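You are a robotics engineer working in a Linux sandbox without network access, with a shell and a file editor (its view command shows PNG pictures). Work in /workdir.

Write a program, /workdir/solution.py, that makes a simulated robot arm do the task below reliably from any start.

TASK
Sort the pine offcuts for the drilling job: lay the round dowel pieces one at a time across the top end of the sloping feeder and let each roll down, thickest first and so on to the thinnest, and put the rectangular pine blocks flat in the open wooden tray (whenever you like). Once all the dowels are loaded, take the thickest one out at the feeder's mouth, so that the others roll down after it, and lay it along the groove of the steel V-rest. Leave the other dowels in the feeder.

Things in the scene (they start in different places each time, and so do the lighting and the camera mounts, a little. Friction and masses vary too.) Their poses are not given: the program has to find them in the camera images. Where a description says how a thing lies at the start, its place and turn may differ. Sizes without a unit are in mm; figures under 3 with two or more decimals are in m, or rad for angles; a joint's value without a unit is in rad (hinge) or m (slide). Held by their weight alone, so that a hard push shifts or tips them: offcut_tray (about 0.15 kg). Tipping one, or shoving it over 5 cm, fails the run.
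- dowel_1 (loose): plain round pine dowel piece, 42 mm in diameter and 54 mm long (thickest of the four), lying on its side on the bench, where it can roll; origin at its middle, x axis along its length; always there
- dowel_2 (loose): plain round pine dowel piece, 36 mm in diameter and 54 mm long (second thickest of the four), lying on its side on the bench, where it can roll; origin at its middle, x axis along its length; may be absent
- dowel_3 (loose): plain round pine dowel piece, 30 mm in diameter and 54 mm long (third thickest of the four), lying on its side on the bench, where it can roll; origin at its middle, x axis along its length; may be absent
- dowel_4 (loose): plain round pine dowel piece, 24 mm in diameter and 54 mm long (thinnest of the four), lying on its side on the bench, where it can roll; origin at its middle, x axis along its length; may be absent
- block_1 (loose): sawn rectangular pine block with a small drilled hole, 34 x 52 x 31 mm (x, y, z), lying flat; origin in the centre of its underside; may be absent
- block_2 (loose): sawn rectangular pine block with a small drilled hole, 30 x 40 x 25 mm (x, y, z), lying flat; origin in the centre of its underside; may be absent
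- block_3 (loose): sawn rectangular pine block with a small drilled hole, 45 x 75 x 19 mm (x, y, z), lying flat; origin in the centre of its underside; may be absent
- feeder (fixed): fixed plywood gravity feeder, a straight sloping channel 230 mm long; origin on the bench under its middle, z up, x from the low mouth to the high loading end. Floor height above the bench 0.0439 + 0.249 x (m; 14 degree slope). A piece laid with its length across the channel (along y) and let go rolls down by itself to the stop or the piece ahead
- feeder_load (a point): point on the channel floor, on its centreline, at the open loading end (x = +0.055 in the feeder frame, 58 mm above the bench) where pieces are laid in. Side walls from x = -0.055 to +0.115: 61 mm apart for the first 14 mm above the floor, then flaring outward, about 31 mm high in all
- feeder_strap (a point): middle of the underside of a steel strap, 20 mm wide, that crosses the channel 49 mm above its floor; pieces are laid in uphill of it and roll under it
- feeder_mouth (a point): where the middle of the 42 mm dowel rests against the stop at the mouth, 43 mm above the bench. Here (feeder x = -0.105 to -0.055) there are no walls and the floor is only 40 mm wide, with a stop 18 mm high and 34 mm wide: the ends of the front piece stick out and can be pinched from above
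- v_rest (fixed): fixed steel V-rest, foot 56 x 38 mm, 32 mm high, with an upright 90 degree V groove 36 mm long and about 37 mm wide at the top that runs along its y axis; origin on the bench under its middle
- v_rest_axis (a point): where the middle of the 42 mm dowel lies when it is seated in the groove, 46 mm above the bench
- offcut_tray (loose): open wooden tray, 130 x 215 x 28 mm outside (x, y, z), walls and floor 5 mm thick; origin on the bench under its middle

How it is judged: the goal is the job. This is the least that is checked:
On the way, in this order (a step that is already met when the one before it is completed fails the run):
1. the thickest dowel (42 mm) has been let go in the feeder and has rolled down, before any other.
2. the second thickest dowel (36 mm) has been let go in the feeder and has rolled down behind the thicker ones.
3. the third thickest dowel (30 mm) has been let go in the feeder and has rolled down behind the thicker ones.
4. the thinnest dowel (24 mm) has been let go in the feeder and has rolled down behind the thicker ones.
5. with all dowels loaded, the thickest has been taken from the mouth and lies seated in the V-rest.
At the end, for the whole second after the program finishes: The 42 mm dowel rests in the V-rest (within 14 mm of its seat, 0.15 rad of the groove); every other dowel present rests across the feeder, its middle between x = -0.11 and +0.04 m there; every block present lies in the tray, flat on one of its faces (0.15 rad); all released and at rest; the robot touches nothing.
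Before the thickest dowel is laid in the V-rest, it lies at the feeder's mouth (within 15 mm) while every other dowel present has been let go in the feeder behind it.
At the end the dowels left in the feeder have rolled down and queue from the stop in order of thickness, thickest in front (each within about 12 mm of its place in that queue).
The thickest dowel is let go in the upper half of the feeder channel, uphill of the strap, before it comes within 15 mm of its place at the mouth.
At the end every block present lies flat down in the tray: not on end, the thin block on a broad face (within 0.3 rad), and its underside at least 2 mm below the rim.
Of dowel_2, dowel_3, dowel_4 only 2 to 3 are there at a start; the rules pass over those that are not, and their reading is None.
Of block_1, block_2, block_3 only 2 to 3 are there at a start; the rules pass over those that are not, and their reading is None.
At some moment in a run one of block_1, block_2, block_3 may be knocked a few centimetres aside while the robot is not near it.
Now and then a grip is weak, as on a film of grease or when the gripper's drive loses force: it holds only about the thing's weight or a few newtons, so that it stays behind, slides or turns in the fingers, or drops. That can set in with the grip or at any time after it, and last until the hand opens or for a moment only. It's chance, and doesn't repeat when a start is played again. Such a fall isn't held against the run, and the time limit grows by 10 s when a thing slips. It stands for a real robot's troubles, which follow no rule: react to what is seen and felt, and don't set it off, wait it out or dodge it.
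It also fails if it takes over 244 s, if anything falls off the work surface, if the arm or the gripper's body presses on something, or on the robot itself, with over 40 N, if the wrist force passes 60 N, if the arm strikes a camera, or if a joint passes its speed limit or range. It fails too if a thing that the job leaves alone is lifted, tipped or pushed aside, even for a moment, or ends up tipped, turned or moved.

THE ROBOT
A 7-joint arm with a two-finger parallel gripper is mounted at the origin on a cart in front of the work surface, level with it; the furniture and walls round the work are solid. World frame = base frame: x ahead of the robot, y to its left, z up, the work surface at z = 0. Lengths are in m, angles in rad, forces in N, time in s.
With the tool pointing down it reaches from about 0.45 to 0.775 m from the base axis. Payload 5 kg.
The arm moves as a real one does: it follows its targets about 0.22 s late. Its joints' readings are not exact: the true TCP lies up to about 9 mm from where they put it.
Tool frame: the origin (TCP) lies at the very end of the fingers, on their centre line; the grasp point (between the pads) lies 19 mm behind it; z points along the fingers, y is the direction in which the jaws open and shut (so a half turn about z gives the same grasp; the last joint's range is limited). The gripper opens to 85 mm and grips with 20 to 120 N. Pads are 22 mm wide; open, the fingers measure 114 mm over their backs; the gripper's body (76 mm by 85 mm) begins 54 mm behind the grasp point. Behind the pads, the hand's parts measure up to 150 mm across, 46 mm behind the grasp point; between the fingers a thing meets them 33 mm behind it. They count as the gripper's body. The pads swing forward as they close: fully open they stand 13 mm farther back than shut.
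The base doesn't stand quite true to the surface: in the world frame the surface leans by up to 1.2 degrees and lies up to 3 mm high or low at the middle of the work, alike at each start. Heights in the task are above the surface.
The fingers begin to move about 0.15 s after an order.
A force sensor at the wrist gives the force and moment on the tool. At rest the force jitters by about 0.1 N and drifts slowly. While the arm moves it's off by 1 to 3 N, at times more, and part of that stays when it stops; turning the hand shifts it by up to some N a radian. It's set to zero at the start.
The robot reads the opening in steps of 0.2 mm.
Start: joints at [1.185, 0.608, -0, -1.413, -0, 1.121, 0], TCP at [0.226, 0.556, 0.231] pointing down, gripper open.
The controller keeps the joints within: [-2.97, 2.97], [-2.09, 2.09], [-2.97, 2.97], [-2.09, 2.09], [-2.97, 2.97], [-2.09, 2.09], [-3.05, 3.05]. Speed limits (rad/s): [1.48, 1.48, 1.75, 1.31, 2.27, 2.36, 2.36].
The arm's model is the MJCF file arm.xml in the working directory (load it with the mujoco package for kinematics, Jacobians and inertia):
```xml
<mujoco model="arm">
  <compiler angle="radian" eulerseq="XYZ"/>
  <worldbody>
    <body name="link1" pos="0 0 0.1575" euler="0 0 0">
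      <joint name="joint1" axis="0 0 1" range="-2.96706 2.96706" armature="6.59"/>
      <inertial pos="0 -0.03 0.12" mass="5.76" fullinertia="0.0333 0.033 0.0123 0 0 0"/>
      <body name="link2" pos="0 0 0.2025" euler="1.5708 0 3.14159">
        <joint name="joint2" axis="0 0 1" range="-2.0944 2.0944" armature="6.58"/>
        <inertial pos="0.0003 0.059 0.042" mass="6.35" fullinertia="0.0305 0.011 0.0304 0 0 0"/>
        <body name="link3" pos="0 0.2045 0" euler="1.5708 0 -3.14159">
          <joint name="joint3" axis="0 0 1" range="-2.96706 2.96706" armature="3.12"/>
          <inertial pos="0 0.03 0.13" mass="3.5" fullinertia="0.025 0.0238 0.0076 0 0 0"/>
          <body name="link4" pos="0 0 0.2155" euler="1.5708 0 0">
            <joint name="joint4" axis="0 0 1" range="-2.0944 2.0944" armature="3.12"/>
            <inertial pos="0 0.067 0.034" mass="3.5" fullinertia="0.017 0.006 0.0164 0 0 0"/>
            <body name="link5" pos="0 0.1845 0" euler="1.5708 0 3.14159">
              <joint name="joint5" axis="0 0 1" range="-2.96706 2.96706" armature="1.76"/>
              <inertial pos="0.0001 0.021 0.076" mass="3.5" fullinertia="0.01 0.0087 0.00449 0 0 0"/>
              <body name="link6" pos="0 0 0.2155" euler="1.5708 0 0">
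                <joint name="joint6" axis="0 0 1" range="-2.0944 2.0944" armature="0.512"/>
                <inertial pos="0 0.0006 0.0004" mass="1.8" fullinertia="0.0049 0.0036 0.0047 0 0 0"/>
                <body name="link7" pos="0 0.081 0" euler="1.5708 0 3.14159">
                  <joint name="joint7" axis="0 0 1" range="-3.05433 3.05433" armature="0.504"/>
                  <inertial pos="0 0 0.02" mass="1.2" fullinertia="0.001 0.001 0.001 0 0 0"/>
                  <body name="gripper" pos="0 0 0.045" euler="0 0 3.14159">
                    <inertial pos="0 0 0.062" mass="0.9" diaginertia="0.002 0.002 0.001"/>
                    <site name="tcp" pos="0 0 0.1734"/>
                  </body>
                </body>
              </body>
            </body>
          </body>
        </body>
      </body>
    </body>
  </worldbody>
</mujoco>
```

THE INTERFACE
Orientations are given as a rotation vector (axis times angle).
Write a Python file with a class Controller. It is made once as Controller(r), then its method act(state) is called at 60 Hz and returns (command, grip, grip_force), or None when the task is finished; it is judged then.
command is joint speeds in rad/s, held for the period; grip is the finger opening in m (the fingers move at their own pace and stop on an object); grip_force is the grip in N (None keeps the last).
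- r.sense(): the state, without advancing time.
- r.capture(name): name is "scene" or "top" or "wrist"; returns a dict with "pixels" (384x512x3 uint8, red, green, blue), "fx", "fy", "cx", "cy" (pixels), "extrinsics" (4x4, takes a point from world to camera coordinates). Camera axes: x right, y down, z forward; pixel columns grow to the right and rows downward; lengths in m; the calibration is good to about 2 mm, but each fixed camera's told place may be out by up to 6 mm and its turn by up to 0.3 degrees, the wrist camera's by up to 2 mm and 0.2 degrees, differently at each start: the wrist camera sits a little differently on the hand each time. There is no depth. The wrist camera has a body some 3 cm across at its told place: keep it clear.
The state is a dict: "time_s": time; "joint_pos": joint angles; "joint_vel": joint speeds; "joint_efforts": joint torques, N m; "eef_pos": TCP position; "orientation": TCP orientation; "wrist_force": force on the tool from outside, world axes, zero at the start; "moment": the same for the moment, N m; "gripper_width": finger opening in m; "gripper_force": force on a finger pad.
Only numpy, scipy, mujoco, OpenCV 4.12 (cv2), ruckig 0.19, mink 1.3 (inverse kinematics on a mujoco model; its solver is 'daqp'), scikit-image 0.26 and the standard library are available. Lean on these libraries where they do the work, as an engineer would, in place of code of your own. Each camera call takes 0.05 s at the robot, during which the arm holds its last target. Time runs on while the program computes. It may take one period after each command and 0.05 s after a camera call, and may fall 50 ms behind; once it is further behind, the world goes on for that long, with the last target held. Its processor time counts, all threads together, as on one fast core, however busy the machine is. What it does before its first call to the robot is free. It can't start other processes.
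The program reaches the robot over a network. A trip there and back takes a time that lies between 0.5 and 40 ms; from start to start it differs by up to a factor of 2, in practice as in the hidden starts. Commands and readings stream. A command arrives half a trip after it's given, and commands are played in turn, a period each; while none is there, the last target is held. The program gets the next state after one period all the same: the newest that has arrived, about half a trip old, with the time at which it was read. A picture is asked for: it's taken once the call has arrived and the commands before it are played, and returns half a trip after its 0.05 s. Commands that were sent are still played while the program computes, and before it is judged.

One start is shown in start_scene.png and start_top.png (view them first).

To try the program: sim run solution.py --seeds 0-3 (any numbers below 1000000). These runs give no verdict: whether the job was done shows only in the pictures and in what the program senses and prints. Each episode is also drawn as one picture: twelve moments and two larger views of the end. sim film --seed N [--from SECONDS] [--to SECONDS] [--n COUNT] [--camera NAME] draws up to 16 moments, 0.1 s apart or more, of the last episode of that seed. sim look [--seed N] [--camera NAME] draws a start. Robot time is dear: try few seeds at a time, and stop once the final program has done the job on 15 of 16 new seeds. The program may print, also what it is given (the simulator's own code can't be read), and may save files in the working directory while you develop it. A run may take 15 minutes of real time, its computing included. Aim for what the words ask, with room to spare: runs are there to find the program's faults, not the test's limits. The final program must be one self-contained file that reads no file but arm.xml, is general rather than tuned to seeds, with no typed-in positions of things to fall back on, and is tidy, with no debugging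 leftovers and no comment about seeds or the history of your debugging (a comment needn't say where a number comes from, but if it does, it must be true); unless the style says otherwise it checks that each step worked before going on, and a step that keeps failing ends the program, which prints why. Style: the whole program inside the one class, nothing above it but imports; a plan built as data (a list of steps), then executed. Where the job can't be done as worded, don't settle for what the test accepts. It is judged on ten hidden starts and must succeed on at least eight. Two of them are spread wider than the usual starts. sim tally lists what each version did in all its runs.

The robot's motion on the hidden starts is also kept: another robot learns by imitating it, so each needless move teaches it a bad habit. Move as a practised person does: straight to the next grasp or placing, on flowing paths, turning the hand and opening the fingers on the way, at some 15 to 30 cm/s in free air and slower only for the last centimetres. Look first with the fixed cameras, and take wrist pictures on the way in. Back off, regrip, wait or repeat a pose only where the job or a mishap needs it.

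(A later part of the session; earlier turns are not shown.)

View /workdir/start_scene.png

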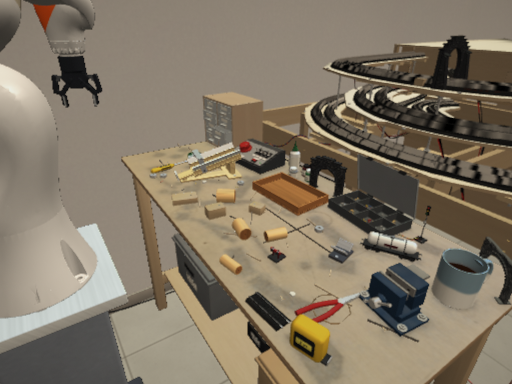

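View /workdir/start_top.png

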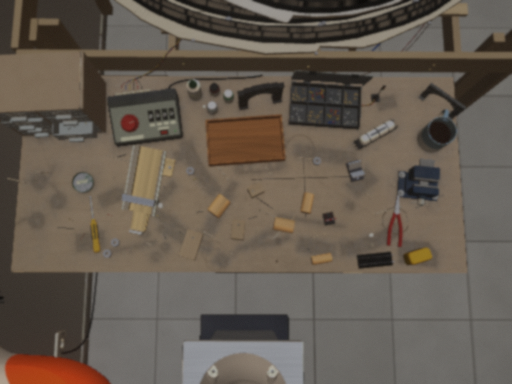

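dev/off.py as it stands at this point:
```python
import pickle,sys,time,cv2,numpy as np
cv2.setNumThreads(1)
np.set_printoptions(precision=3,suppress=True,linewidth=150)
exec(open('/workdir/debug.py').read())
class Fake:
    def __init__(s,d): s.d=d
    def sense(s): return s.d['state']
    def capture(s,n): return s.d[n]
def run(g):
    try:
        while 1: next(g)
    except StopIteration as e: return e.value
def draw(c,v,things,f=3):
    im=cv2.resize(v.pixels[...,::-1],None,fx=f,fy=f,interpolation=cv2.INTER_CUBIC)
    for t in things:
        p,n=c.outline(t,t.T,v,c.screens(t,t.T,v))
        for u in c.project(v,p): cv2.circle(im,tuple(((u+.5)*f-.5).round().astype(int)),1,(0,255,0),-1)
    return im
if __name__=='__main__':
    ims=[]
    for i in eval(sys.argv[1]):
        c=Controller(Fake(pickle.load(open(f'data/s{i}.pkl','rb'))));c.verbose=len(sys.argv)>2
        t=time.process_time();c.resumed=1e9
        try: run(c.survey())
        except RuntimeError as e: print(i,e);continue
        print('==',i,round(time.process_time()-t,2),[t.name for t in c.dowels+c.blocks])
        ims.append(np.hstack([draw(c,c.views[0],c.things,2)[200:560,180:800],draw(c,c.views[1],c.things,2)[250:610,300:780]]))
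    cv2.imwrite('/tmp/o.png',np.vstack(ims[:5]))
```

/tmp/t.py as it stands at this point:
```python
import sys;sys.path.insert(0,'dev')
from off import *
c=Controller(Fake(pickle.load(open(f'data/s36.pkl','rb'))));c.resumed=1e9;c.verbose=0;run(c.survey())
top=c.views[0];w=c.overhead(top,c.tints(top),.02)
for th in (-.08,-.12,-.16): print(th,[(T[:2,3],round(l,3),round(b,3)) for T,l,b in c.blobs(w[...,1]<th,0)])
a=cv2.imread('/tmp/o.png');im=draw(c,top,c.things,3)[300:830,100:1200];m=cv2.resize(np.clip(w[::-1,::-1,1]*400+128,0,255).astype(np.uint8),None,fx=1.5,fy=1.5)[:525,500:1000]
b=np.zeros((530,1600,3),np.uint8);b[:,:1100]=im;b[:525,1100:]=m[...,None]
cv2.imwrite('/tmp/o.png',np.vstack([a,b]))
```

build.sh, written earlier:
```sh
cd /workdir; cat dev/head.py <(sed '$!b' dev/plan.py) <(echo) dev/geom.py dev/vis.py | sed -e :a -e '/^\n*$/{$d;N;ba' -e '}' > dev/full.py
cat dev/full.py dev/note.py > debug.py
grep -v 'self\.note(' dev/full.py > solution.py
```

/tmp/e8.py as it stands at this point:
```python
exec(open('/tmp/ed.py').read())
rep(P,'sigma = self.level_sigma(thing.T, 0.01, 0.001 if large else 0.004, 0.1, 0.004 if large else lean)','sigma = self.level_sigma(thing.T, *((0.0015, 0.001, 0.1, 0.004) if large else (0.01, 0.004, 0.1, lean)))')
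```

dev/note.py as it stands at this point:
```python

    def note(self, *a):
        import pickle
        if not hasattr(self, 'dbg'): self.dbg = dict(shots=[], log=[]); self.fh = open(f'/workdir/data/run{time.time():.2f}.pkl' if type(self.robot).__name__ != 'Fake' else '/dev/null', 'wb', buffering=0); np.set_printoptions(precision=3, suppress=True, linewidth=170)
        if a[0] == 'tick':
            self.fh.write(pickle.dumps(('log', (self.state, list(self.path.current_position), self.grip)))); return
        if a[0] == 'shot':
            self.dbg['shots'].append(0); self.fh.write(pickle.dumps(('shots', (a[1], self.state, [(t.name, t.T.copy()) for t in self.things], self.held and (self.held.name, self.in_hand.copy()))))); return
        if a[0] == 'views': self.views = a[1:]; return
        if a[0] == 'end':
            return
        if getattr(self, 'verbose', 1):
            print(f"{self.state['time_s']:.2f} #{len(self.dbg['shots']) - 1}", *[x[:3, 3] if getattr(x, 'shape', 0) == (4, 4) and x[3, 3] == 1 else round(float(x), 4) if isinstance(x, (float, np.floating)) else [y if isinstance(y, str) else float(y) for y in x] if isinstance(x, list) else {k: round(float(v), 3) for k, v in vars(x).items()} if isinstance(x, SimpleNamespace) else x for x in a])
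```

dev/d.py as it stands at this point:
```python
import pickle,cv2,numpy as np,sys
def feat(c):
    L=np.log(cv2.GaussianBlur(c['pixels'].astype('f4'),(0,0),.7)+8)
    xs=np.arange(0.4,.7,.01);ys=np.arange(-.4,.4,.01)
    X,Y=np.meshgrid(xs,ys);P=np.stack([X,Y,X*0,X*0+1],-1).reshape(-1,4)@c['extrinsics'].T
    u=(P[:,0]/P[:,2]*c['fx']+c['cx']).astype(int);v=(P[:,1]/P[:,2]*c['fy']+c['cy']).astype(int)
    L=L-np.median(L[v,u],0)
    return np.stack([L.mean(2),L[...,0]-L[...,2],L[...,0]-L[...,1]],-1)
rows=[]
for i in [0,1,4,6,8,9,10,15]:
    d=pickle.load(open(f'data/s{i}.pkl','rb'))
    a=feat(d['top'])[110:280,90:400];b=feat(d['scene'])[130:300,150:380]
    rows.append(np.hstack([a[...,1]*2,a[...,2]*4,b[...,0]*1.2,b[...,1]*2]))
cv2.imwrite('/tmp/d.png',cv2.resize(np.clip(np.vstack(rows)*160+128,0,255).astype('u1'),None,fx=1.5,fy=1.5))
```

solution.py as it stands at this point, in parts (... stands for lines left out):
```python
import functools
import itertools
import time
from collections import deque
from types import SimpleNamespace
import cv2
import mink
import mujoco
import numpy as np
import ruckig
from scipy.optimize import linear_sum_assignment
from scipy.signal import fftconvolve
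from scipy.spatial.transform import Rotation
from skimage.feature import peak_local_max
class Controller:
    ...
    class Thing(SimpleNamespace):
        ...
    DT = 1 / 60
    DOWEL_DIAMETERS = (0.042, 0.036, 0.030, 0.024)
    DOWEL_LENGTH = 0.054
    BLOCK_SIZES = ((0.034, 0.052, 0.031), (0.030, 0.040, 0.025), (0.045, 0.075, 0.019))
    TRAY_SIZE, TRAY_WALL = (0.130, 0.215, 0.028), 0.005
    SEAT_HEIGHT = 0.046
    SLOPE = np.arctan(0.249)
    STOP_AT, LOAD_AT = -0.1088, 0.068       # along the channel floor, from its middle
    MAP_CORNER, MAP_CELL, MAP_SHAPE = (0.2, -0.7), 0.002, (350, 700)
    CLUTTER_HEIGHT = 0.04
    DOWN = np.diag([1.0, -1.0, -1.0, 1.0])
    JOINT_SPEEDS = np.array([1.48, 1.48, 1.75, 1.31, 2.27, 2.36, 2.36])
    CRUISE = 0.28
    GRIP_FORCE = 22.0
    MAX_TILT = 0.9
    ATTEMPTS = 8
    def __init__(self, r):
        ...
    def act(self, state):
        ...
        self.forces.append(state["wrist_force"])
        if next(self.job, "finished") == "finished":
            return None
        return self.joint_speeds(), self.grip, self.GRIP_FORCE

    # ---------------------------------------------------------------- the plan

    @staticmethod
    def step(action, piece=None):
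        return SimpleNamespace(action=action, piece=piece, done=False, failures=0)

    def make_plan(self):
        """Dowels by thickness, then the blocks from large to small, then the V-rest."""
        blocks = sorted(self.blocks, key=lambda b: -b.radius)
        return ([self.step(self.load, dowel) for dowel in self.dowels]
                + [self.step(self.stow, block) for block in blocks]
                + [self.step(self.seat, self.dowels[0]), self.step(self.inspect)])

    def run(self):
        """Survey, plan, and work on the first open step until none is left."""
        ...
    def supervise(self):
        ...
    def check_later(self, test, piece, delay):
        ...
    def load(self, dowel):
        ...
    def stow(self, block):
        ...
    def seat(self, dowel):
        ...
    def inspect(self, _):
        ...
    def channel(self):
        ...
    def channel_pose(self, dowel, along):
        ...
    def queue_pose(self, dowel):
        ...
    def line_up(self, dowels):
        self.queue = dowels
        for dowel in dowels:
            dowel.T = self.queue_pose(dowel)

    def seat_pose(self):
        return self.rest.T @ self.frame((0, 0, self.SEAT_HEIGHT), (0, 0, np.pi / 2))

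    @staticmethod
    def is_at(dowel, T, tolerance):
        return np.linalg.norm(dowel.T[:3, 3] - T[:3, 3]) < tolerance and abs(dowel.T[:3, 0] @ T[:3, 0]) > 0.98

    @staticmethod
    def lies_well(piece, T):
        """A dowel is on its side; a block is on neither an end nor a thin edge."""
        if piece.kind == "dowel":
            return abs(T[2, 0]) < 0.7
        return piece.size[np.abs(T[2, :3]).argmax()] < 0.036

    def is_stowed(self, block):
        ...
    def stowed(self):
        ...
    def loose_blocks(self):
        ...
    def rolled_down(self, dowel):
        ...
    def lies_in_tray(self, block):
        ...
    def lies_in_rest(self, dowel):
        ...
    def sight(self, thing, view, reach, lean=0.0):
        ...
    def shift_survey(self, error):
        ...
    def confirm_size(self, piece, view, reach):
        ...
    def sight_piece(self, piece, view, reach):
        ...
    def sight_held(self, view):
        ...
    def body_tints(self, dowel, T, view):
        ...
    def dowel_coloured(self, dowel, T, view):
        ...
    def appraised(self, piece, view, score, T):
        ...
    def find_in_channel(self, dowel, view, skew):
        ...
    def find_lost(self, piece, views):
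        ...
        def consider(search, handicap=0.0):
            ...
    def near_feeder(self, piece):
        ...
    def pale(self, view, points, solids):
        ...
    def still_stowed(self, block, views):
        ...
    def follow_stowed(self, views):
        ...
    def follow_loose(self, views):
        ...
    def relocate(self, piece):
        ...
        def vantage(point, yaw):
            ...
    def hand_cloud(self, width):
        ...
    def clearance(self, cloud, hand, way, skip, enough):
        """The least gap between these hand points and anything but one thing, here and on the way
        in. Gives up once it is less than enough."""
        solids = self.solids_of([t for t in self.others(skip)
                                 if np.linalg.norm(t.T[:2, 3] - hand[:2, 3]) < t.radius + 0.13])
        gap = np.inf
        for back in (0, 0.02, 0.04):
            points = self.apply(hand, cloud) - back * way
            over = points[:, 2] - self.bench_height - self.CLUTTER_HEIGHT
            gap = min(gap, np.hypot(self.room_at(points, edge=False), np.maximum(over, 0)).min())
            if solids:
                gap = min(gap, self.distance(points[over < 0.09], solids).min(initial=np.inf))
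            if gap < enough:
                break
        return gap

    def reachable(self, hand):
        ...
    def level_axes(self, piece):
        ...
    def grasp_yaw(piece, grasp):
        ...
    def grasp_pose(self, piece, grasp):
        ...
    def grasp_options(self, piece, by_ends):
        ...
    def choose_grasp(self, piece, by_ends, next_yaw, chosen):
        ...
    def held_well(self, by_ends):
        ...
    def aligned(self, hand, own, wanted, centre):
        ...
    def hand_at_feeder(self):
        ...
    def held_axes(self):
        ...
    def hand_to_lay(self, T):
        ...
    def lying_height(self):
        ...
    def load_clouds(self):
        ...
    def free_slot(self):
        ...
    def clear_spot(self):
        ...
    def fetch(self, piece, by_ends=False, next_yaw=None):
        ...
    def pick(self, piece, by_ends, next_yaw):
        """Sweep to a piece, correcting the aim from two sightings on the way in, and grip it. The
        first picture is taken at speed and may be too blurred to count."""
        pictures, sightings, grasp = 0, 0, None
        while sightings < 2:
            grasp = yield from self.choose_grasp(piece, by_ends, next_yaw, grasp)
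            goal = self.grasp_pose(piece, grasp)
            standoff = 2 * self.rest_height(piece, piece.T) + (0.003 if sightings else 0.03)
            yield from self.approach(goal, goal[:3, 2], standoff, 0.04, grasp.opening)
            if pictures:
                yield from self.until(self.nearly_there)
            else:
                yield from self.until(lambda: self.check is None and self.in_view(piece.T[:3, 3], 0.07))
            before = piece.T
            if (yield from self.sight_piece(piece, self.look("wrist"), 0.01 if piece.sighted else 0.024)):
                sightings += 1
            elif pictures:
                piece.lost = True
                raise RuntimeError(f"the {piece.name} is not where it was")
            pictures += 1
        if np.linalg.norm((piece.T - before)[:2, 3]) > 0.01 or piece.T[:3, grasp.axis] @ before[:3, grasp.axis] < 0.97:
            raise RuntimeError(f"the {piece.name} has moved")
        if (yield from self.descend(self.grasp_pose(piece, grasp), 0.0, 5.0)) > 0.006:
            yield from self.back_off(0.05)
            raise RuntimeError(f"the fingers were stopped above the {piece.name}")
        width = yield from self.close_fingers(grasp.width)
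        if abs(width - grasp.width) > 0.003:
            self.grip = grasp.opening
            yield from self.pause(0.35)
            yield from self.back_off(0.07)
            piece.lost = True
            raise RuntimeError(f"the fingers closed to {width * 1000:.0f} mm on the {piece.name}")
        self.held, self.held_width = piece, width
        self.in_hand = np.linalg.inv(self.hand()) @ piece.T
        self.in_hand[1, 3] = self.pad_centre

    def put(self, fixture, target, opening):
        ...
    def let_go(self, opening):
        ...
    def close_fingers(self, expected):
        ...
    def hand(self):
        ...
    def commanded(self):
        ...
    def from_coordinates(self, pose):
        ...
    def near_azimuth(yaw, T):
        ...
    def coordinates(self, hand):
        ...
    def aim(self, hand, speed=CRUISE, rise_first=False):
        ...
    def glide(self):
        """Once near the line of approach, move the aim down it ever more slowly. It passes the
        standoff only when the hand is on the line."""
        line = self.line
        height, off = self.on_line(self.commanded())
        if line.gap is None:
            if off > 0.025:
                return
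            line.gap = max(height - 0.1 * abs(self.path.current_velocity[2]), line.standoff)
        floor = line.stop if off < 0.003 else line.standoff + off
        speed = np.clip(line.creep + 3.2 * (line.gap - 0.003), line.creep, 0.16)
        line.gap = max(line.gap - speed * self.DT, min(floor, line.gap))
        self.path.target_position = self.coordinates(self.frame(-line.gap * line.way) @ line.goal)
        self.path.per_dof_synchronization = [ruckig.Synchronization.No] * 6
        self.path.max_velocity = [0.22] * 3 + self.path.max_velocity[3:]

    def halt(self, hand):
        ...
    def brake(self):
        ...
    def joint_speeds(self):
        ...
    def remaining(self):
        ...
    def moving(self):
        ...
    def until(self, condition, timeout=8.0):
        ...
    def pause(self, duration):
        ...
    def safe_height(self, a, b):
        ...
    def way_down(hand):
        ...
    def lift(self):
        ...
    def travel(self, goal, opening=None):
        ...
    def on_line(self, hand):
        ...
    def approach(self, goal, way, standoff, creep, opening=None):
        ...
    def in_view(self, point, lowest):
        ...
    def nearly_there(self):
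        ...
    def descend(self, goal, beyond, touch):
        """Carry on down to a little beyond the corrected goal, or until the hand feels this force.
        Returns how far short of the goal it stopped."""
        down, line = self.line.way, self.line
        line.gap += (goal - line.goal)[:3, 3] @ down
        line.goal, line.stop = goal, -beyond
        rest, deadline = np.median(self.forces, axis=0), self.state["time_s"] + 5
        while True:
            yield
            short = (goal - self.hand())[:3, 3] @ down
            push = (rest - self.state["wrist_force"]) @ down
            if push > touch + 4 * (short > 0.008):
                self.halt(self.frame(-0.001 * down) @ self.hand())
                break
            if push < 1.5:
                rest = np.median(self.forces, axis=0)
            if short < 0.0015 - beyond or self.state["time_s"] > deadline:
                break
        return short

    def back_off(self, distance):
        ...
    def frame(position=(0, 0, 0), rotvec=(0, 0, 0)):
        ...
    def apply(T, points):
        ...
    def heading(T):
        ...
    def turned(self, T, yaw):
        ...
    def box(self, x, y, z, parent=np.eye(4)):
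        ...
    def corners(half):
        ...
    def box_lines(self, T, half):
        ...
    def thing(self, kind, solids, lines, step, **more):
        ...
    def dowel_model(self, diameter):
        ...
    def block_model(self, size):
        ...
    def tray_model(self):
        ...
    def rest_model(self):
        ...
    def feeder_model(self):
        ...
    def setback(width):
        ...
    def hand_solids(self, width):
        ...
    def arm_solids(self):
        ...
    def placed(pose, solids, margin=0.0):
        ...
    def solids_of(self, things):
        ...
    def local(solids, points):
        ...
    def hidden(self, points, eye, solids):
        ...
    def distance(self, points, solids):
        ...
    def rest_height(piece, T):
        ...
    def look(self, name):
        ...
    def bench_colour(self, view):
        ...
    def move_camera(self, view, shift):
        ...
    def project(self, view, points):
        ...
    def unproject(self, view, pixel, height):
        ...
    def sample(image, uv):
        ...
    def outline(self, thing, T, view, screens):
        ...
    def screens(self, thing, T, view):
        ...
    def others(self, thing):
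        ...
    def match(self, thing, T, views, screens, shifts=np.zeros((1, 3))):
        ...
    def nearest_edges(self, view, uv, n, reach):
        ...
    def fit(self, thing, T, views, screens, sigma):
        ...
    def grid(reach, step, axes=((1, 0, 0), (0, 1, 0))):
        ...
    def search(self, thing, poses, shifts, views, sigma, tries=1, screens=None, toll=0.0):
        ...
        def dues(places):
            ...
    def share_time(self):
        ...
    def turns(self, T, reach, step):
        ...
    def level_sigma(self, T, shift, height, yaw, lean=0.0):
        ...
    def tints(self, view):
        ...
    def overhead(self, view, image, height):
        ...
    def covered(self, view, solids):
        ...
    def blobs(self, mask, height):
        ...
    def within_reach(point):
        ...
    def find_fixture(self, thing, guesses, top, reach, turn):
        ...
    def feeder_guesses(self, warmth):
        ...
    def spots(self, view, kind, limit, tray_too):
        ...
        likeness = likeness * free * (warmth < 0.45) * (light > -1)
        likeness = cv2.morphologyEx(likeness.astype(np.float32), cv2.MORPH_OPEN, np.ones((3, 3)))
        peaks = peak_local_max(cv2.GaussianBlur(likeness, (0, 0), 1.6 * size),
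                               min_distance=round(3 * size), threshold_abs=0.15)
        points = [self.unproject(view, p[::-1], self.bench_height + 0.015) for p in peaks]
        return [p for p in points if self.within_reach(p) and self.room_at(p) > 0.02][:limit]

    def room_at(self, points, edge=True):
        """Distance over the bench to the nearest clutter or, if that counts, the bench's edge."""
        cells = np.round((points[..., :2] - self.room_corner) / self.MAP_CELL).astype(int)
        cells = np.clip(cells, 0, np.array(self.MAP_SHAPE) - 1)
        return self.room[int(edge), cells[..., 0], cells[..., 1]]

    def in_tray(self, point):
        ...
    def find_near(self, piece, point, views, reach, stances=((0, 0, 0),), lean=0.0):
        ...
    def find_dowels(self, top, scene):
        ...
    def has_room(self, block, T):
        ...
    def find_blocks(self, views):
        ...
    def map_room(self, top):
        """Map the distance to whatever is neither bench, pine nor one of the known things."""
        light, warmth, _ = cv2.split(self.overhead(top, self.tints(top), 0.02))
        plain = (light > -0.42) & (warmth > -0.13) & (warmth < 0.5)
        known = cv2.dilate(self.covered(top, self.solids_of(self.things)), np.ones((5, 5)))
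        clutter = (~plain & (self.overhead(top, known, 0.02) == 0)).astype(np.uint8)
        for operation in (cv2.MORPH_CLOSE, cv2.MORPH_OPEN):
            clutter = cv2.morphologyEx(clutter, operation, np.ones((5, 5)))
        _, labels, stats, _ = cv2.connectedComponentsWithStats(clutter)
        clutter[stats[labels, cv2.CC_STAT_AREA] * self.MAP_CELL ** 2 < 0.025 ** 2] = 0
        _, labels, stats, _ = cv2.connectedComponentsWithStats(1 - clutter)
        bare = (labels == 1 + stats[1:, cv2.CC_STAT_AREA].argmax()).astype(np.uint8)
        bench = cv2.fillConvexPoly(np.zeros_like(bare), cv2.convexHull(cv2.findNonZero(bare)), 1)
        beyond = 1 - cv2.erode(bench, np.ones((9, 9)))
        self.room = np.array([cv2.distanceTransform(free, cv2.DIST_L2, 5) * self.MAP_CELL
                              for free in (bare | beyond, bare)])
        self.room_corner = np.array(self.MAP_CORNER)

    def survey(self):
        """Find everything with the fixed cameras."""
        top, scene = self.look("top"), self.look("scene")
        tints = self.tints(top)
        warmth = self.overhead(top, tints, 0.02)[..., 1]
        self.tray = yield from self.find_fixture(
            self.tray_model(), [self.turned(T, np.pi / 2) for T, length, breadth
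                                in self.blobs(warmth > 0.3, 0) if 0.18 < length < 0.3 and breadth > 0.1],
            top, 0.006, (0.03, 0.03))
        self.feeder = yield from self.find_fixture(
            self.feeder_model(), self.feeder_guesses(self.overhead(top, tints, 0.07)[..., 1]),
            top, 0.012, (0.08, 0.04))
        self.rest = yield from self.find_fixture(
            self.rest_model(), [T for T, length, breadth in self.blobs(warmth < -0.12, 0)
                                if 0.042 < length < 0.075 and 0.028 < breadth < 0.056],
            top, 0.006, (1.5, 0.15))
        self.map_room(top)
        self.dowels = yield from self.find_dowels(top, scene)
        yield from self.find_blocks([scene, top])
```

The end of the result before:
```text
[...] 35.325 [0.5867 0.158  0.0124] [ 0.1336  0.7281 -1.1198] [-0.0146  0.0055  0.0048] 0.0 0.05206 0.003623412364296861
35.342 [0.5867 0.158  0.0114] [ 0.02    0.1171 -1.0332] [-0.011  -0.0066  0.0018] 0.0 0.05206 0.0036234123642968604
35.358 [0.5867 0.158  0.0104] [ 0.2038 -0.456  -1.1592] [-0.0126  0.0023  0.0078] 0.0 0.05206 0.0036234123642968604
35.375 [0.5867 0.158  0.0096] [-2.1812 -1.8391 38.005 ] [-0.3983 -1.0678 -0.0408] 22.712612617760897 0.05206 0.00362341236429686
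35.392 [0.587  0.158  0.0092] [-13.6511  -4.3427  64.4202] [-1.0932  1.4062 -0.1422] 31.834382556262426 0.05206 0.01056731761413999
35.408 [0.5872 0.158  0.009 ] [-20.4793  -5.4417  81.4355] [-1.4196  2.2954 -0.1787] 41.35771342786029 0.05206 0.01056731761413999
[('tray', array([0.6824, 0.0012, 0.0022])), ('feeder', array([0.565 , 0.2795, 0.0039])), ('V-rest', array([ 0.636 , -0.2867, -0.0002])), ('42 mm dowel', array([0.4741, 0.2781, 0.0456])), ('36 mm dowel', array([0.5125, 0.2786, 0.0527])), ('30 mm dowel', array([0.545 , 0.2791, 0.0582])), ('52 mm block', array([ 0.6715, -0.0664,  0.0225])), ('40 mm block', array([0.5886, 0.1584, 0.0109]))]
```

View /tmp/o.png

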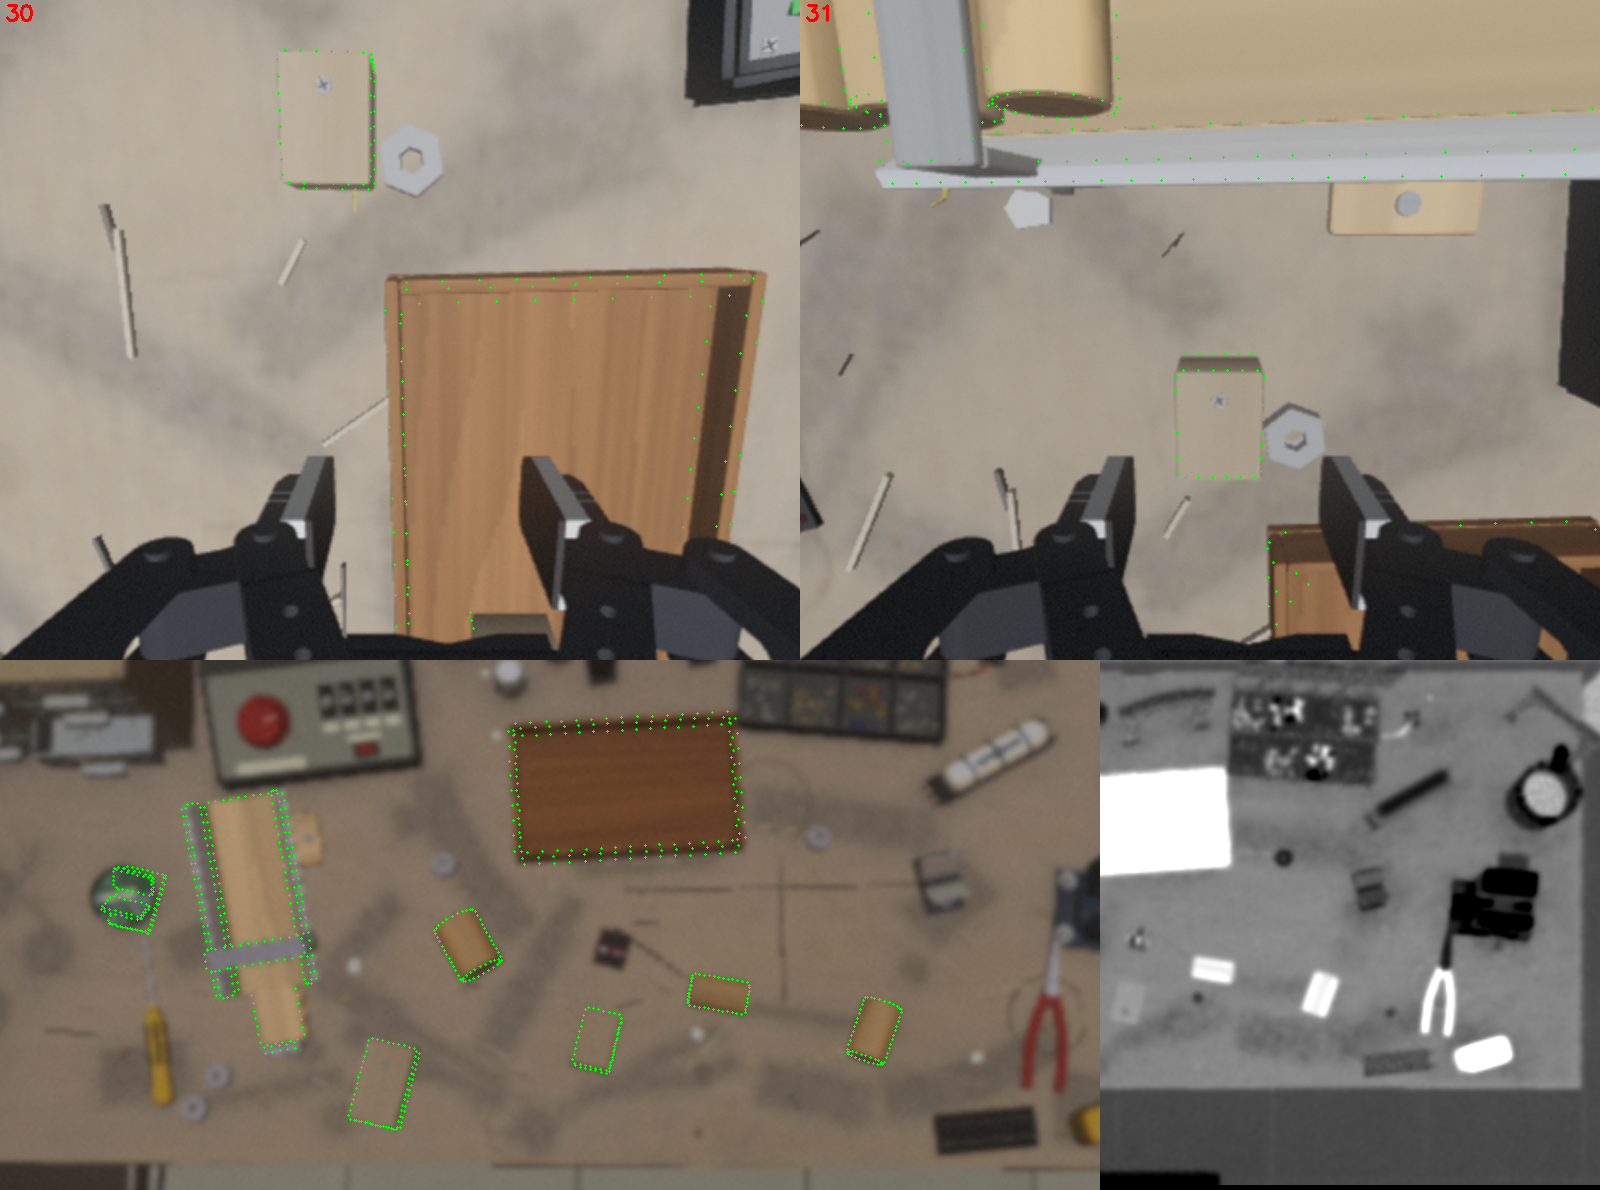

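```bash
cd /workdir && export OMP_NUM_THREADS=1 OPENBLAS_NUM_THREADS=1; cat > /tmp/e15.py <<'E'
exec(open('/tmp/ed.py').read())
cut(V,'''        self.rest = yield from self.find_fixture(''','''        self.map_room(top)''','''        greys = [T for level in (0.07, 0.1, 0.14) for T, length, breadth in self.blobs(warmth < -level, 0)
                 if 0.036 < length < 0.08 and 0.026 < breadth < 0.06]
        self.rest = yield from self.find_fixture(self.rest_model(), self.distinct(greys), top, 0.009, (1.5, 0.15))
''')
cut(V,'''        self.tray = yield from self.find_fixture(''','''        self.feeder = yield''','''        browns = [self.turned(T, np.pi / 2) for level in (0.3, 0.2)
                  for T, length, breadth in self.blobs(warmth > level, 0) if 0.18 < length < 0.3 and breadth > 0.1]
        self.tray = yield from self.find_fixture(self.tray_model(), self.distinct(browns), top, 0.006, (0.03, 0.03))
''')
rep(V,'''    @staticmethod
    def within_reach''','''    @staticmethod
    def distinct(poses):
        return [T for k, T in enumerate(poses)
                if all(np.linalg.norm((T - other)[:2, 3]) > 0.006 for other in poses[:k])]

    @staticmethod
    def within_reach''')
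rep(V,'''        clutter[stats[labels, cv2.CC_STAT_AREA] * self.MAP_CELL ** 2 < 0.025 ** 2] = 0
        _, labels, stats, _ = cv2.connectedComponentsWithStats(1 - clutter)
''','''        size = np.sqrt(stats[labels, cv2.CC_STAT_AREA]) * self.MAP_CELL * clutter
        _, labels, stats, _ = cv2.connectedComponentsWithStats((size < 0.025).astype(np.uint8))
        self.note("sizes", size, bare if 0 else None)
''')
rep(V,'for free in (bare | beyond, bare)])','for free in (bare & (size < 0.013) | beyond, bare)])')
rep(V,'''    def room_at(self, points, edge=True):
        """Distance over the bench to the nearest clutter or, if that counts, the bench's edge."""''','''    def room_at(self, points, for_hand=False):
        """Distance over the bench to the nearest bulky clutter or edge. To the hand the edge is
        nothing, but even a loose nut is in its way."""''')
rep(V,'self.room[int(edge), ','self.room[int(not for_hand), ')
rep(P,'edge=False','for_hand=True')
rep(V,'self.note("sizes", size, bare if 0 else None)','self.note("sizes", size)')
rep(P,'speed = np.clip(line.creep + 3.2 * (line.gap - 0.003), line.creep, 0.16)','speed = np.interp(line.gap, (0.002, 0.015, 0.045), (line.creep, 0.031, 0.16))')
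rep(P,'standoff, 0.04, grasp.opening)','standoff, 0.026, grasp.opening)')
rep(P,'self.halt(self.frame(-0.001 * down) @ self.hand())','self.halt(self.frame(-np.clip(0.6 * short, 0.001, 0.004) * down) @ self.hand())')
rep('dev/note.py',"        if a[0] == 'end':","        if a[0] in ('end', 'sizes'):")
E
python /tmp/e15.py; bash dev/build.sh; cat > /tmp/t.py <<'E'
import sys;sys.path.insert(0,'dev')
from off import *
ims=[]
for i in eval(sys.argv[1]):
    c=Controller(Fake(pickle.load(open(f'data/s{i}.pkl','rb'))));c.resumed=1e9;N={};c.note=lambda *a:N.__setitem__(a[0],a[1:]);t=time.process_time();run(c.survey());t=time.process_time()-t
    top=N['views'][0];tt=c.tints(top);f=lambda T,z=0:np.median(c.sample(tt,c.project(top,c.apply(T,c.grid(.008,.002)+(0,0,z)))[None])[0],0)
    dw=np.min([f(d.T) for d in c.dowels],0);sz=N['sizes'][0]
    print(i,round(t,2),'rest',[float(x) for x in N['V-rest'][0]],f(c.rest.T,.02)[1].round(2),'tray',f(c.tray.T)[1].round(2),'dowel',dw[1:],'nuts',[round(float(sz[tuple(np.round((np.array(p)-c.MAP_CORNER)/.002).astype(int)[:,None]+np.mgrid[-6:7,-6:7].reshape(2,-1))].max())*1000) for p in ((.636,-.214),(.606,.138),(.406,.336),(.378,.355),(.509,.217),(.448,-.099),(.428,-.354))])
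E
python /tmp/t.py "range(19)" >/tmp/a.txt & python /tmp/t.py "range(19,37)" > /tmp/b.txt; wait; cat /tmp/a.txt /tmp/b.txt
python - <<'E'
import pickle,numpy as np,glob
for s in (4,5,6,7,13,14,15,16,17,102):
    L=pickle.load(open(f'/workdir/data/r{s}.pkl','rb'))['log'];f=np.array([np.linalg.norm(l[0]['wrist_force']) for l in L]);gf=np.array([l[0]['gripper_force'] for l in L]);o=[]
    for k in range(10,len(f)-10):
        if f[k]>14 and f[k]==f[k-10:k+10].max(): o.append(('close' if gf[k-8]<1 else 'put')+f"{f[k]:.0f}/{L[k][0]['gripper_width']*1000:.0f}")
    print(s,*o)
E
```

```text
0 1.54 rest [0.23, 0.29, 0.3, 0.38, 0.45] -0.36 tray 0.59 dowel [0.277 0.125] nuts [23, 24, 25, 26, 0, 11, 12]
1 1.37 rest [0.22, 0.24, 0.26, 0.36, 0.5] -0.35 tray 0.57 dowel [0.308 0.116] nuts [23, 22, 22, 23, 0, 29, 0]
2 1.5 rest [0.21, 0.22, 0.23, 0.24, 0.27, 0.31, 0.31, 0.33, 0.34, 0.66] -0.33 tray 0.57 dowel [0.278 0.109] nuts [22, 24, 0, 33, 0, 0, 0]
3 1.25 rest [0.19, 0.32, 0.55] -0.33 tray 0.56 dowel [0.278 0.097] nuts [24, 23, 24, 25, 0, 0, 10]
4 1.27 rest [0.0, 0.23, 0.28, 0.62] -0.24 tray 0.65 dowel [0.291 0.106] nuts [21, 20, 20, 21, 0, 30, 10]
5 1.23 rest [0.2, 0.28, 0.32, 0.32, 0.49] -0.28 tray 0.62 dowel [0.317 0.129] nuts [21, 21, 0, 22, 0, 11, 12]
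6 1.42 rest [0.22, 0.23, 0.25, 0.25, 0.28, 0.29, 0.3, 0.5] -0.25 tray 0.55 dowel [0.275 0.12 ] nuts [22, 22, 23, 23, 11, 12, 10]
7 1.41 rest [0.21, 0.21, 0.3, 0.34, 0.51] -0.3 tray 0.62 dowel [0.351 0.137] nuts [21, 21, 21, 23, 15, 0, 12]
8 1.28 rest [0.22, 0.27, 0.27, 0.4, 0.56] -0.25 tray 0.54 dowel [0.293 0.138] nuts [24, 24, 24, 25, 0, 0, 0]
9 1.3 rest [0.0, 0.14, 0.29, 0.49] -0.31 tray 0.66 dowel [0.355 0.164] nuts [21, 21, 21, 22, 0, 11, 12]
10 1.33 rest [0.2, 0.29, 0.5] -0.38 tray 0.54 dowel [0.296 0.109] nuts [23, 21, 22, 23, 10, 0, 0]
11 1.27 rest [0.24, 0.24, 0.25, 0.26, 0.27, 0.3, 0.37, 0.38, 0.63] -0.36 tray 0.57 dowel [0.269 0.114] nuts [24, 24, 24, 25, 0, 0, 11]
12 1.42 rest [0.19, 0.34, 0.59] -0.27 tray 0.62 dowel [0.314 0.131] nuts [22, 21, 21, 22, 0, 10, 11]
13 1.62 rest [0.26, 0.61] -0.24 tray 0.6 dowel [0.352 0.127] nuts [20, 19, 20, 21, 0, 0, 0]
14 1.58 rest [0.17, 0.31, 0.53] -0.34 tray 0.58 dowel [0.282 0.099] nuts [22, 21, 21, 22, 0, 0, 10]
15 1.77 rest [0.13, 0.21, 0.24, 0.25, 0.26, 0.27, 0.56] -0.28 tray 0.55 dowel [0.24  0.095] nuts [22, 21, 21, 22, 0, 11, 12]
16 1.84 rest [0.25, 0.3, 0.3, 0.3, 0.31, 0.51] -0.3 tray 0.63 dowel [0.306 0.105] nuts [23, 22, 22, 23, 15, 12, 12]
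17 1.83 rest [0.19, 0.33, 0.59, 0.59] -0.26 tray 0.65 dowel [0.273 0.07 ] nuts [22, 21, 21, 22, 0, 0, 10]
18 1.53 rest [0.19, 0.2, 0.3, 0.33, 0.33, 0.54] -0.3 tray 0.62 dowel [0.303 0.097] nuts [21, 22, 23, 24, 0, 0, 0]
19 1.27 rest [0.21, 0.26, 0.26, 0.31, 0.52] -0.38 tray 0.56 dowel [0.274 0.075] nuts [24, 23, 23, 23, 0, 0, 12]
20 1.12 rest [0.25, 0.57, 0.57] -0.3 tray 0.64 dowel [0.297 0.093] nuts [21, 21, 22, 22, 11, 10, 11]
21 1.19 rest [0.19, 0.3, 0.62] -0.41 tray 0.58 dowel [0.28  0.099] nuts [22, 22, 22, 22, 13, 0, 10]
22 1.34 rest [0.21, 0.23, 0.26, 0.47, 0.56] -0.21 tray 0.52 dowel [0.245 0.083] nuts [22, 21, 20, 21, 11, 10, 11]
23 1.36 rest [0.24, 0.33, 0.35, 0.57] -0.26 tray 0.64 dowel [0.321 0.083] nuts [22, 21, 21, 21, 0, 0, 0]
24 1.44 rest [0.19, 0.26, 0.52] -0.35 tray 0.56 dowel [0.285 0.071] nuts [24, 24, 24, 25, 0, 10, 0]
25 1.38 rest [0.22, 0.28, 0.43] -0.31 tray 0.5 dowel [0.261 0.114] nuts [25, 23, 22, 24, 13, 0, 10]
26 1.44 rest [0.21, 0.23, 0.26, 0.36, 0.6] -0.24 tray 0.52 dowel [0.281 0.121] nuts [24, 23, 23, 24, 11, 0, 10]
27 1.63 rest [0.2, 0.22, 0.22, 0.22, 0.24, 0.27, 0.52] -0.39 tray 0.62 dowel [0.287 0.076] nuts [23, 23, 20, 24, 0, 10, 12]
28 1.45 rest [0.25, 0.27, 0.3, 0.31, 0.56] -0.33 tray 0.51 dowel [0.286 0.133] nuts [23, 21, 22, 23, 0, 0, 10]
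29 1.28 rest [0.0, 0.22, 0.28, 0.59] -0.26 tray 0.56 dowel [0.275 0.12 ] nuts [21, 20, 20, 22, 0, 10, 10]
30 1.31 rest [0.21, 0.3, 0.31, 0.35, 0.6] -0.26 tray 0.52 dowel [0.249 0.107] nuts [23, 22, 23, 23, 0, 0, 10]
31 1.3 rest [0.24, 0.29, 0.54] -0.4 tray 0.49 dowel [0.263 0.088] nuts [25, 24, 23, 23, 0, 0, 10]
32 1.4 rest [0.0, 0.22, 0.29, 0.57] -0.29 tray 0.66 dowel [0.327 0.107] nuts [21, 20, 20, 21, 0, 0, 10]
33 1.57 rest [0.2, 0.26, 0.29, 0.52, 0.6] -0.13 tray 0.51 dowel [0.286 0.126] nuts [24, 24, 15, 25, 0, 0, 0]
34 1.69 rest [0.08, 0.25, 0.26, 0.33, 0.63] -0.27 tray 0.62 dowel [0.332 0.118] nuts [22, 22, 21, 22, 0, 0, 0]
35 1.78 rest [0.24, 0.3, 0.61] -0.23 tray 0.56 dowel [0.263 0.089] nuts [21, 21, 21, 22, 0, 0, 0]
36 1.79 rest [0.24, 0.27, 0.29, 0.3, 0.49, 0.56, 0.56] -0.18 tray 0.54 dowel [0.297 0.099] nuts [20, 20, 20, 21, 0, 0, 0]
4 put37/41 put31/35 put20/23 put48/34 close51/30 put23/30 put21/54
5 put29/41 put24/29 put18/23 close25/45 put21/44 close24/34 put17/34 close20/30
6 put28/41 put23/35 put25/29 put21/23 close28/52 put15/52 close26/40 put17/40 close14/54
7 close14/41 put26/41 put27/35 put18/29 close29/45 put15/44 close14/34 put21/34 close20/30 close17/30
13 put32/41 put34/35 put32/29 put33/23 close20/34 close19/34 close25/40 close19/30 put20/30 close15/54 close15/41 put31/41 put18/54
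14 put15/41 put15/35 close29/45 close15/34 put22/34 close16/54 put15/54
15 put18/41 put20/35 close26/45 put17/44 close19/34 close19/30 put17/30 close19/54 put16/54
16 put20/41 put22/35 close28/44 close23/34 put18/34
17 close16/41 put15/41 close21/34 close24/30 put22/30 close17/54
102 close23/45 close18/34 put16/34 put16/54
```

```bash
cd /workdir && export OMP_NUM_THREADS=1 OPENBLAS_NUM_THREADS=1; python - <<'E'
import pickle,numpy as np,glob
for s,w,th in ((4,30,45),(14,45,25),(102,45,20)):
    L=pickle.load(open(f'/workdir/data/r{s}.pkl','rb'))['log'];f=np.array([np.linalg.norm(l[0]['wrist_force']) for l in L]);gf=np.array([l[0]['gripper_force'] for l in L])
    for k in range(10,len(f)-10):
        if f[k]>th and f[k]==f[k-10:k+10].max() and gf[k-8]<1:
            for st,p,g in L[k-20:k+5]: print(f"{st['time_s']:.3f} z{st['eef_pos'][2]*1000:.1f} c{p[2]*1000:.1f} w{st['gripper_width']*1000:.1f} g{g*1000:.0f} gf{st['gripper_force']:.0f} fz{st['wrist_force'][2]:.0f}",end=' | ')
            print('\n')
E
cat > /tmp/t.py <<'E'
import sys;sys.path.insert(0,'dev')
from off import *
for i in eval(sys.argv[1]):
    c=Controller(Fake(pickle.load(open(f'data/s{i}.pkl','rb'))));c.resumed=1e9;c.verbose=0
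    top,scene=c.look('top'),c.look('scene');warmth=c.overhead(top,c.tints(top),.02)[...,1];m=c.rest_model()
    G=c.distinct([T for level in (0.07, 0.1, 0.14) for T, length, breadth in c.blobs(warmth < -level, 0) if 0.036 < length < 0.08 and 0.026 < breadth < 0.06]);o=[]
    for T in G:
        s,T=run(c.search(m,c.turns(T,1.5,.15),c.grid(.009,.003),[top],c.level_sigma(T,.01,0,.1),tries=2))
        s2,_=run(c.search(m,[T],c.grid(.021,.003),[scene],c.level_sigma(T,.01,0,.02)))
        if s>.29:o.append(f'({T[0,3]:.2f},{T[1,3]:.2f},{c.heading(T)%np.pi:.1f}) {s:.2f}+{s2:.2f}')
    print(i,*o,sep='  ')
E
python /tmp/t.py "range(37)"
```

```text
34.533 z1.6 c-0.1 w52.1 g52 gf0 fz-0 | 34.550 z1.4 c-0.1 w52.1 g52 gf0 fz-0 | 34.567 z1.2 c-0.1 w52.1 g35 gf0 fz0 | 34.583 z1.0 c-0.1 w52.1 g34 gf0 fz0 | 34.600 z0.8 c-0.1 w52.1 g33 gf0 fz0 | 34.617 z0.7 c-0.1 w52.1 g32 gf0 fz0 | 34.633 z0.6 c-0.1 w52.1 g31 gf0 fz0 | 34.650 z0.5 c-0.1 w52.1 g30 gf0 fz-0 | 34.667 z0.4 c-0.1 w52.1 g29 gf0 fz0 | 34.683 z0.4 c-0.1 w52.1 g28 gf0 fz-0 | 34.700 z0.3 c-0.1 w52.1 g27 gf0 fz0 | 34.717 z0.3 c-0.1 w50.5 g26 gf0 fz-0 | 34.733 z0.2 c-0.1 w48.5 g25 gf0 fz-0 | 34.750 z0.2 c-0.1 w46.2 g24 gf1 fz1 | 34.767 z0.2 c-0.1 w43.7 g23 gf9 fz20 | 34.783 z0.4 c-0.1 w41.4 g0 gf11 fz21 | 34.800 z0.7 c-0.1 w39.0 g0 gf18 fz31 | 34.817 z0.9 c-0.1 w36.5 g0 gf13 fz26 | 34.833 z1.0 c-0.1 w34.0 g0 gf22 fz39 | 34.850 z1.2 c-0.1 w31.5 g0 gf16 fz32 | 34.867 z1.4 c-0.1 w29.6 g0 gf48 fz50 | 34.883 z1.4 c-0.1 w29.6 g0 gf39 fz44 | 34.900 z1.4 c-0.1 w29.6 g0 gf36 fz41 | 34.917 z1.4 c-0.1 w29.6 g0 gf36 fz39 | 34.933 z1.5 c-0.1 w29.6 g0 gf36 fz39 | 

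33.433 z1.9 c0.4 w67.1 g67 gf0 fz-1 | 33.450 z1.7 c0.4 w67.1 g67 gf0 fz-0 | 33.467 z1.5 c0.4 w67.1 g50 gf0 fz-0 | 33.483 z1.4 c0.4 w67.1 g49 gf0 fz0 | 33.500 z1.2 c0.4 w67.1 g48 gf0 fz-0 | 33.517 z1.1 c0.4 w67.1 g47 gf0 fz-0 | 33.533 z1.0 c0.4 w67.1 g46 gf0 fz-0 | 33.550 z0.9 c0.4 w67.1 g45 gf0 fz0 | 33.567 z0.9 c0.4 w67.1 g44 gf0 fz-0 | 33.583 z0.8 c0.4 w67.1 g43 gf0 fz-0 | 33.600 z0.7 c0.4 w67.1 g42 gf0 fz-0 | 33.617 z0.7 c0.4 w65.5 g41 gf0 fz-0 | 33.633 z0.7 c0.4 w63.5 g40 gf0 fz-0 | 33.650 z0.6 c0.4 w61.2 g39 gf0 fz-0 | 33.667 z0.6 c0.4 w58.9 g38 gf0 fz0 | 33.683 z0.6 c0.4 w56.4 g0 gf0 fz0 | 33.700 z0.5 c0.4 w54.0 g0 gf0 fz-0 | 33.717 z0.5 c0.4 w51.5 g0 gf0 fz-0 | 33.733 z0.5 c0.4 w49.0 g0 gf0 fz-0 | 33.750 z0.5 c0.4 w46.4 g0 gf0 fz-0 | 33.767 z0.5 c0.4 w44.7 g0 gf23 fz29 | 33.783 z0.6 c0.4 w44.7 g0 gf21 fz16 | 33.800 z0.6 c0.4 w44.7 g0 gf21 fz12 | 33.817 z0.6 c0.4 w44.7 g0 gf21 fz12 | 33.833 z0.6 c0.4 w44.7 g0 gf21 fz12 | 

27.000 z0.8 c-0.9 w67.1 g67 gf0 fz-0 | 27.017 z0.5 c-0.9 w67.1 g67 gf0 fz-1 | 27.033 z0.3 c-0.9 w67.1 g50 gf0 fz-0 | 27.050 z0.2 c-0.9 w67.1 g49 gf0 fz-1 | 27.067 z0.0 c-0.9 w67.1 g48 gf0 fz-0 | 27.083 z-0.1 c-0.9 w67.1 g47 gf0 fz-1 | 27.100 z-0.2 c-0.9 w67.1 g46 gf0 fz-0 | 27.117 z-0.3 c-0.9 w67.1 g45 gf0 fz-0 | 27.133 z-0.4 c-0.9 w67.1 g44 gf0 fz-0 | 27.150 z-0.5 c-0.9 w67.1 g43 gf0 fz-0 | 27.167 z-0.6 c-0.9 w67.1 g42 gf0 fz-0 | 27.183 z-0.6 c-0.9 w65.5 g41 gf0 fz-0 | 27.200 z-0.7 c-0.9 w63.5 g40 gf0 fz-0 | 27.217 z-0.7 c-0.9 w61.2 g39 gf0 fz-0 | 27.233 z-0.7 c-0.9 w58.9 g38 gf0 fz-0 | 27.250 z-0.8 c-0.9 w56.4 g0 gf0 fz-0 | 27.267 z-0.8 c-0.9 w54.0 g0 gf0 fz-0 | 27.283 z-0.8 c-0.9 w51.5 g0 gf0 fz-0 | 27.300 z-0.8 c-0.9 w49.0 g0 gf0 fz0 | 27.317 z-0.8 c-0.9 w46.4 g0 gf2 fz3 | 27.333 z-0.8 c-0.9 w44.7 g0 gf31 fz23 | 27.350 z-0.7 c-0.9 w44.7 g0 gf31 fz14 | 27.367 z-0.6 c-0.9 w44.7 g0 gf28 fz12 | 27.383 z-0.6 c-0.9 w44.7 g0 gf28 fz12 | 27.400 z-0.6 c-0.9 w44.7 g0 gf28 fz12 | 

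0  (0.61,-0.37,0.2) 0.45+0.56  (0.40,0.36,2.0) 0.30+0.31  (0.77,-0.20,1.5) 0.38+0.30
1  (0.49,-0.30,0.2) 0.50+0.59  (0.39,-0.28,1.8) 0.36+0.19
2  (0.72,0.02,3.1) 0.31+0.22  (0.51,0.06,0.1) 0.33+0.28  (0.53,-0.30,2.7) 0.66+0.56  (0.41,0.11,1.1) 0.34+0.33  (0.57,0.45,2.1) 0.31+0.47
3  (0.62,-0.28,0.2) 0.55+0.52  (0.58,0.43,0.5) 0.32+0.29
4  (0.60,-0.29,2.7) 0.62+0.58
5  (0.57,0.44,0.2) 0.32+0.17  (0.39,-0.29,1.9) 0.32+0.24  (0.59,-0.28,0.2) 0.49+0.53
6  (0.39,0.36,2.0) 0.30+0.34  (0.60,-0.34,0.3) 0.50+0.60
7  (0.50,-0.33,0.1) 0.51+0.60  (0.40,-0.29,1.8) 0.34+0.20  (0.57,0.44,0.2) 0.30+0.37
8  (0.76,-0.20,1.5) 0.40+0.29  (0.57,-0.34,3.0) 0.56+0.60
9  (0.62,-0.32,0.4) 0.49+0.63  (0.59,0.44,0.5) 0.29+0.28
10  (0.57,0.44,1.9) 0.29+0.42  (0.52,-0.34,0.4) 0.50+0.66
11  (0.49,-0.24,2.8) 0.63+0.52  (0.38,0.36,2.0) 0.30+0.35  (0.75,-0.20,1.5) 0.37+0.30  (0.75,-0.20,1.5) 0.38+0.30
12  (0.58,0.45,0.9) 0.34+0.15  (0.56,-0.35,2.7) 0.59+0.59
13  (0.48,-0.31,2.6) 0.61+0.57
14  (0.60,-0.34,0.2) 0.53+0.59  (0.58,0.45,0.7) 0.31+0.35
15  (0.53,-0.33,3.0) 0.56+0.61
16  (0.78,0.10,2.0) 0.30+0.18  (0.44,0.21,0.9) 0.30+0.23  (0.39,-0.29,1.7) 0.31+0.21  (0.59,-0.35,0.0) 0.51+0.55  (0.57,0.44,0.0) 0.30+0.36
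17  (0.61,-0.36,3.0) 0.59+0.54  (0.57,0.43,0.1) 0.33+0.37  (0.61,-0.36,3.0) 0.59+0.58
18  (0.58,-0.35,3.0) 0.54+0.61  (0.47,0.09,0.2) 0.33+0.19  (0.39,0.37,2.0) 0.30+0.30  (0.57,0.45,0.2) 0.33+0.27
19  (0.66,-0.27,0.3) 0.52+0.48  (0.42,-0.36,1.9) 0.31+0.17
20  (0.53,-0.33,2.9) 0.57+0.61  (0.53,-0.33,2.9) 0.57+0.60
21  (0.59,-0.28,2.7) 0.62+0.60  (0.57,0.44,2.9) 0.30+0.27
22  (0.40,0.65,1.6) 0.47+0.12  (0.61,-0.31,0.3) 0.56+0.58
23  (0.58,-0.37,2.9) 0.57+0.61  (0.39,-0.30,1.8) 0.35+0.24  (0.57,0.44,0.4) 0.33+0.26
24  (0.62,-0.35,0.1) 0.52+0.56
25  (0.60,-0.35,0.4) 0.43+0.63
26  (0.57,-0.24,3.1) 0.60+0.54  (0.40,-0.31,1.8) 0.36+0.26
27  (0.54,-0.34,0.1) 0.52+0.65
28  (0.62,-0.28,0.1) 0.56+0.56  (0.41,-0.45,1.8) 0.30+0.12  (0.57,0.44,2.0) 0.31+0.35
29  (0.56,-0.37,2.6) 0.59+0.56
30  (0.57,0.45,0.6) 0.31+0.23  (0.56,-0.24,0.0) 0.60+0.52  (0.42,-0.36,1.9) 0.30+0.18  (0.39,-0.29,1.8) 0.35+0.18
31  (0.45,-0.22,0.3) 0.54+0.55
32  (0.50,-0.18,3.1) 0.57+0.58  (0.57,0.44,3.1) 0.29+0.29
33  (0.48,-0.27,0.2) 0.52+0.59  (0.45,0.21,1.9) 0.29+0.29  (0.37,-0.33,1.7) 0.60+0.23
34  (0.52,-0.35,3.1) 0.63+0.60  (0.39,-0.29,1.9) 0.33+0.24
35  (0.60,-0.27,2.8) 0.61+0.58  (0.56,0.45,1.3) 0.30+0.21
36  (0.60,-0.33,0.3) 0.56+0.56  (0.57,0.42,2.9) 0.30+0.24  (0.60,-0.33,0.2) 0.56+0.56  (0.73,0.18,0.1) 0.49+0.28
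```

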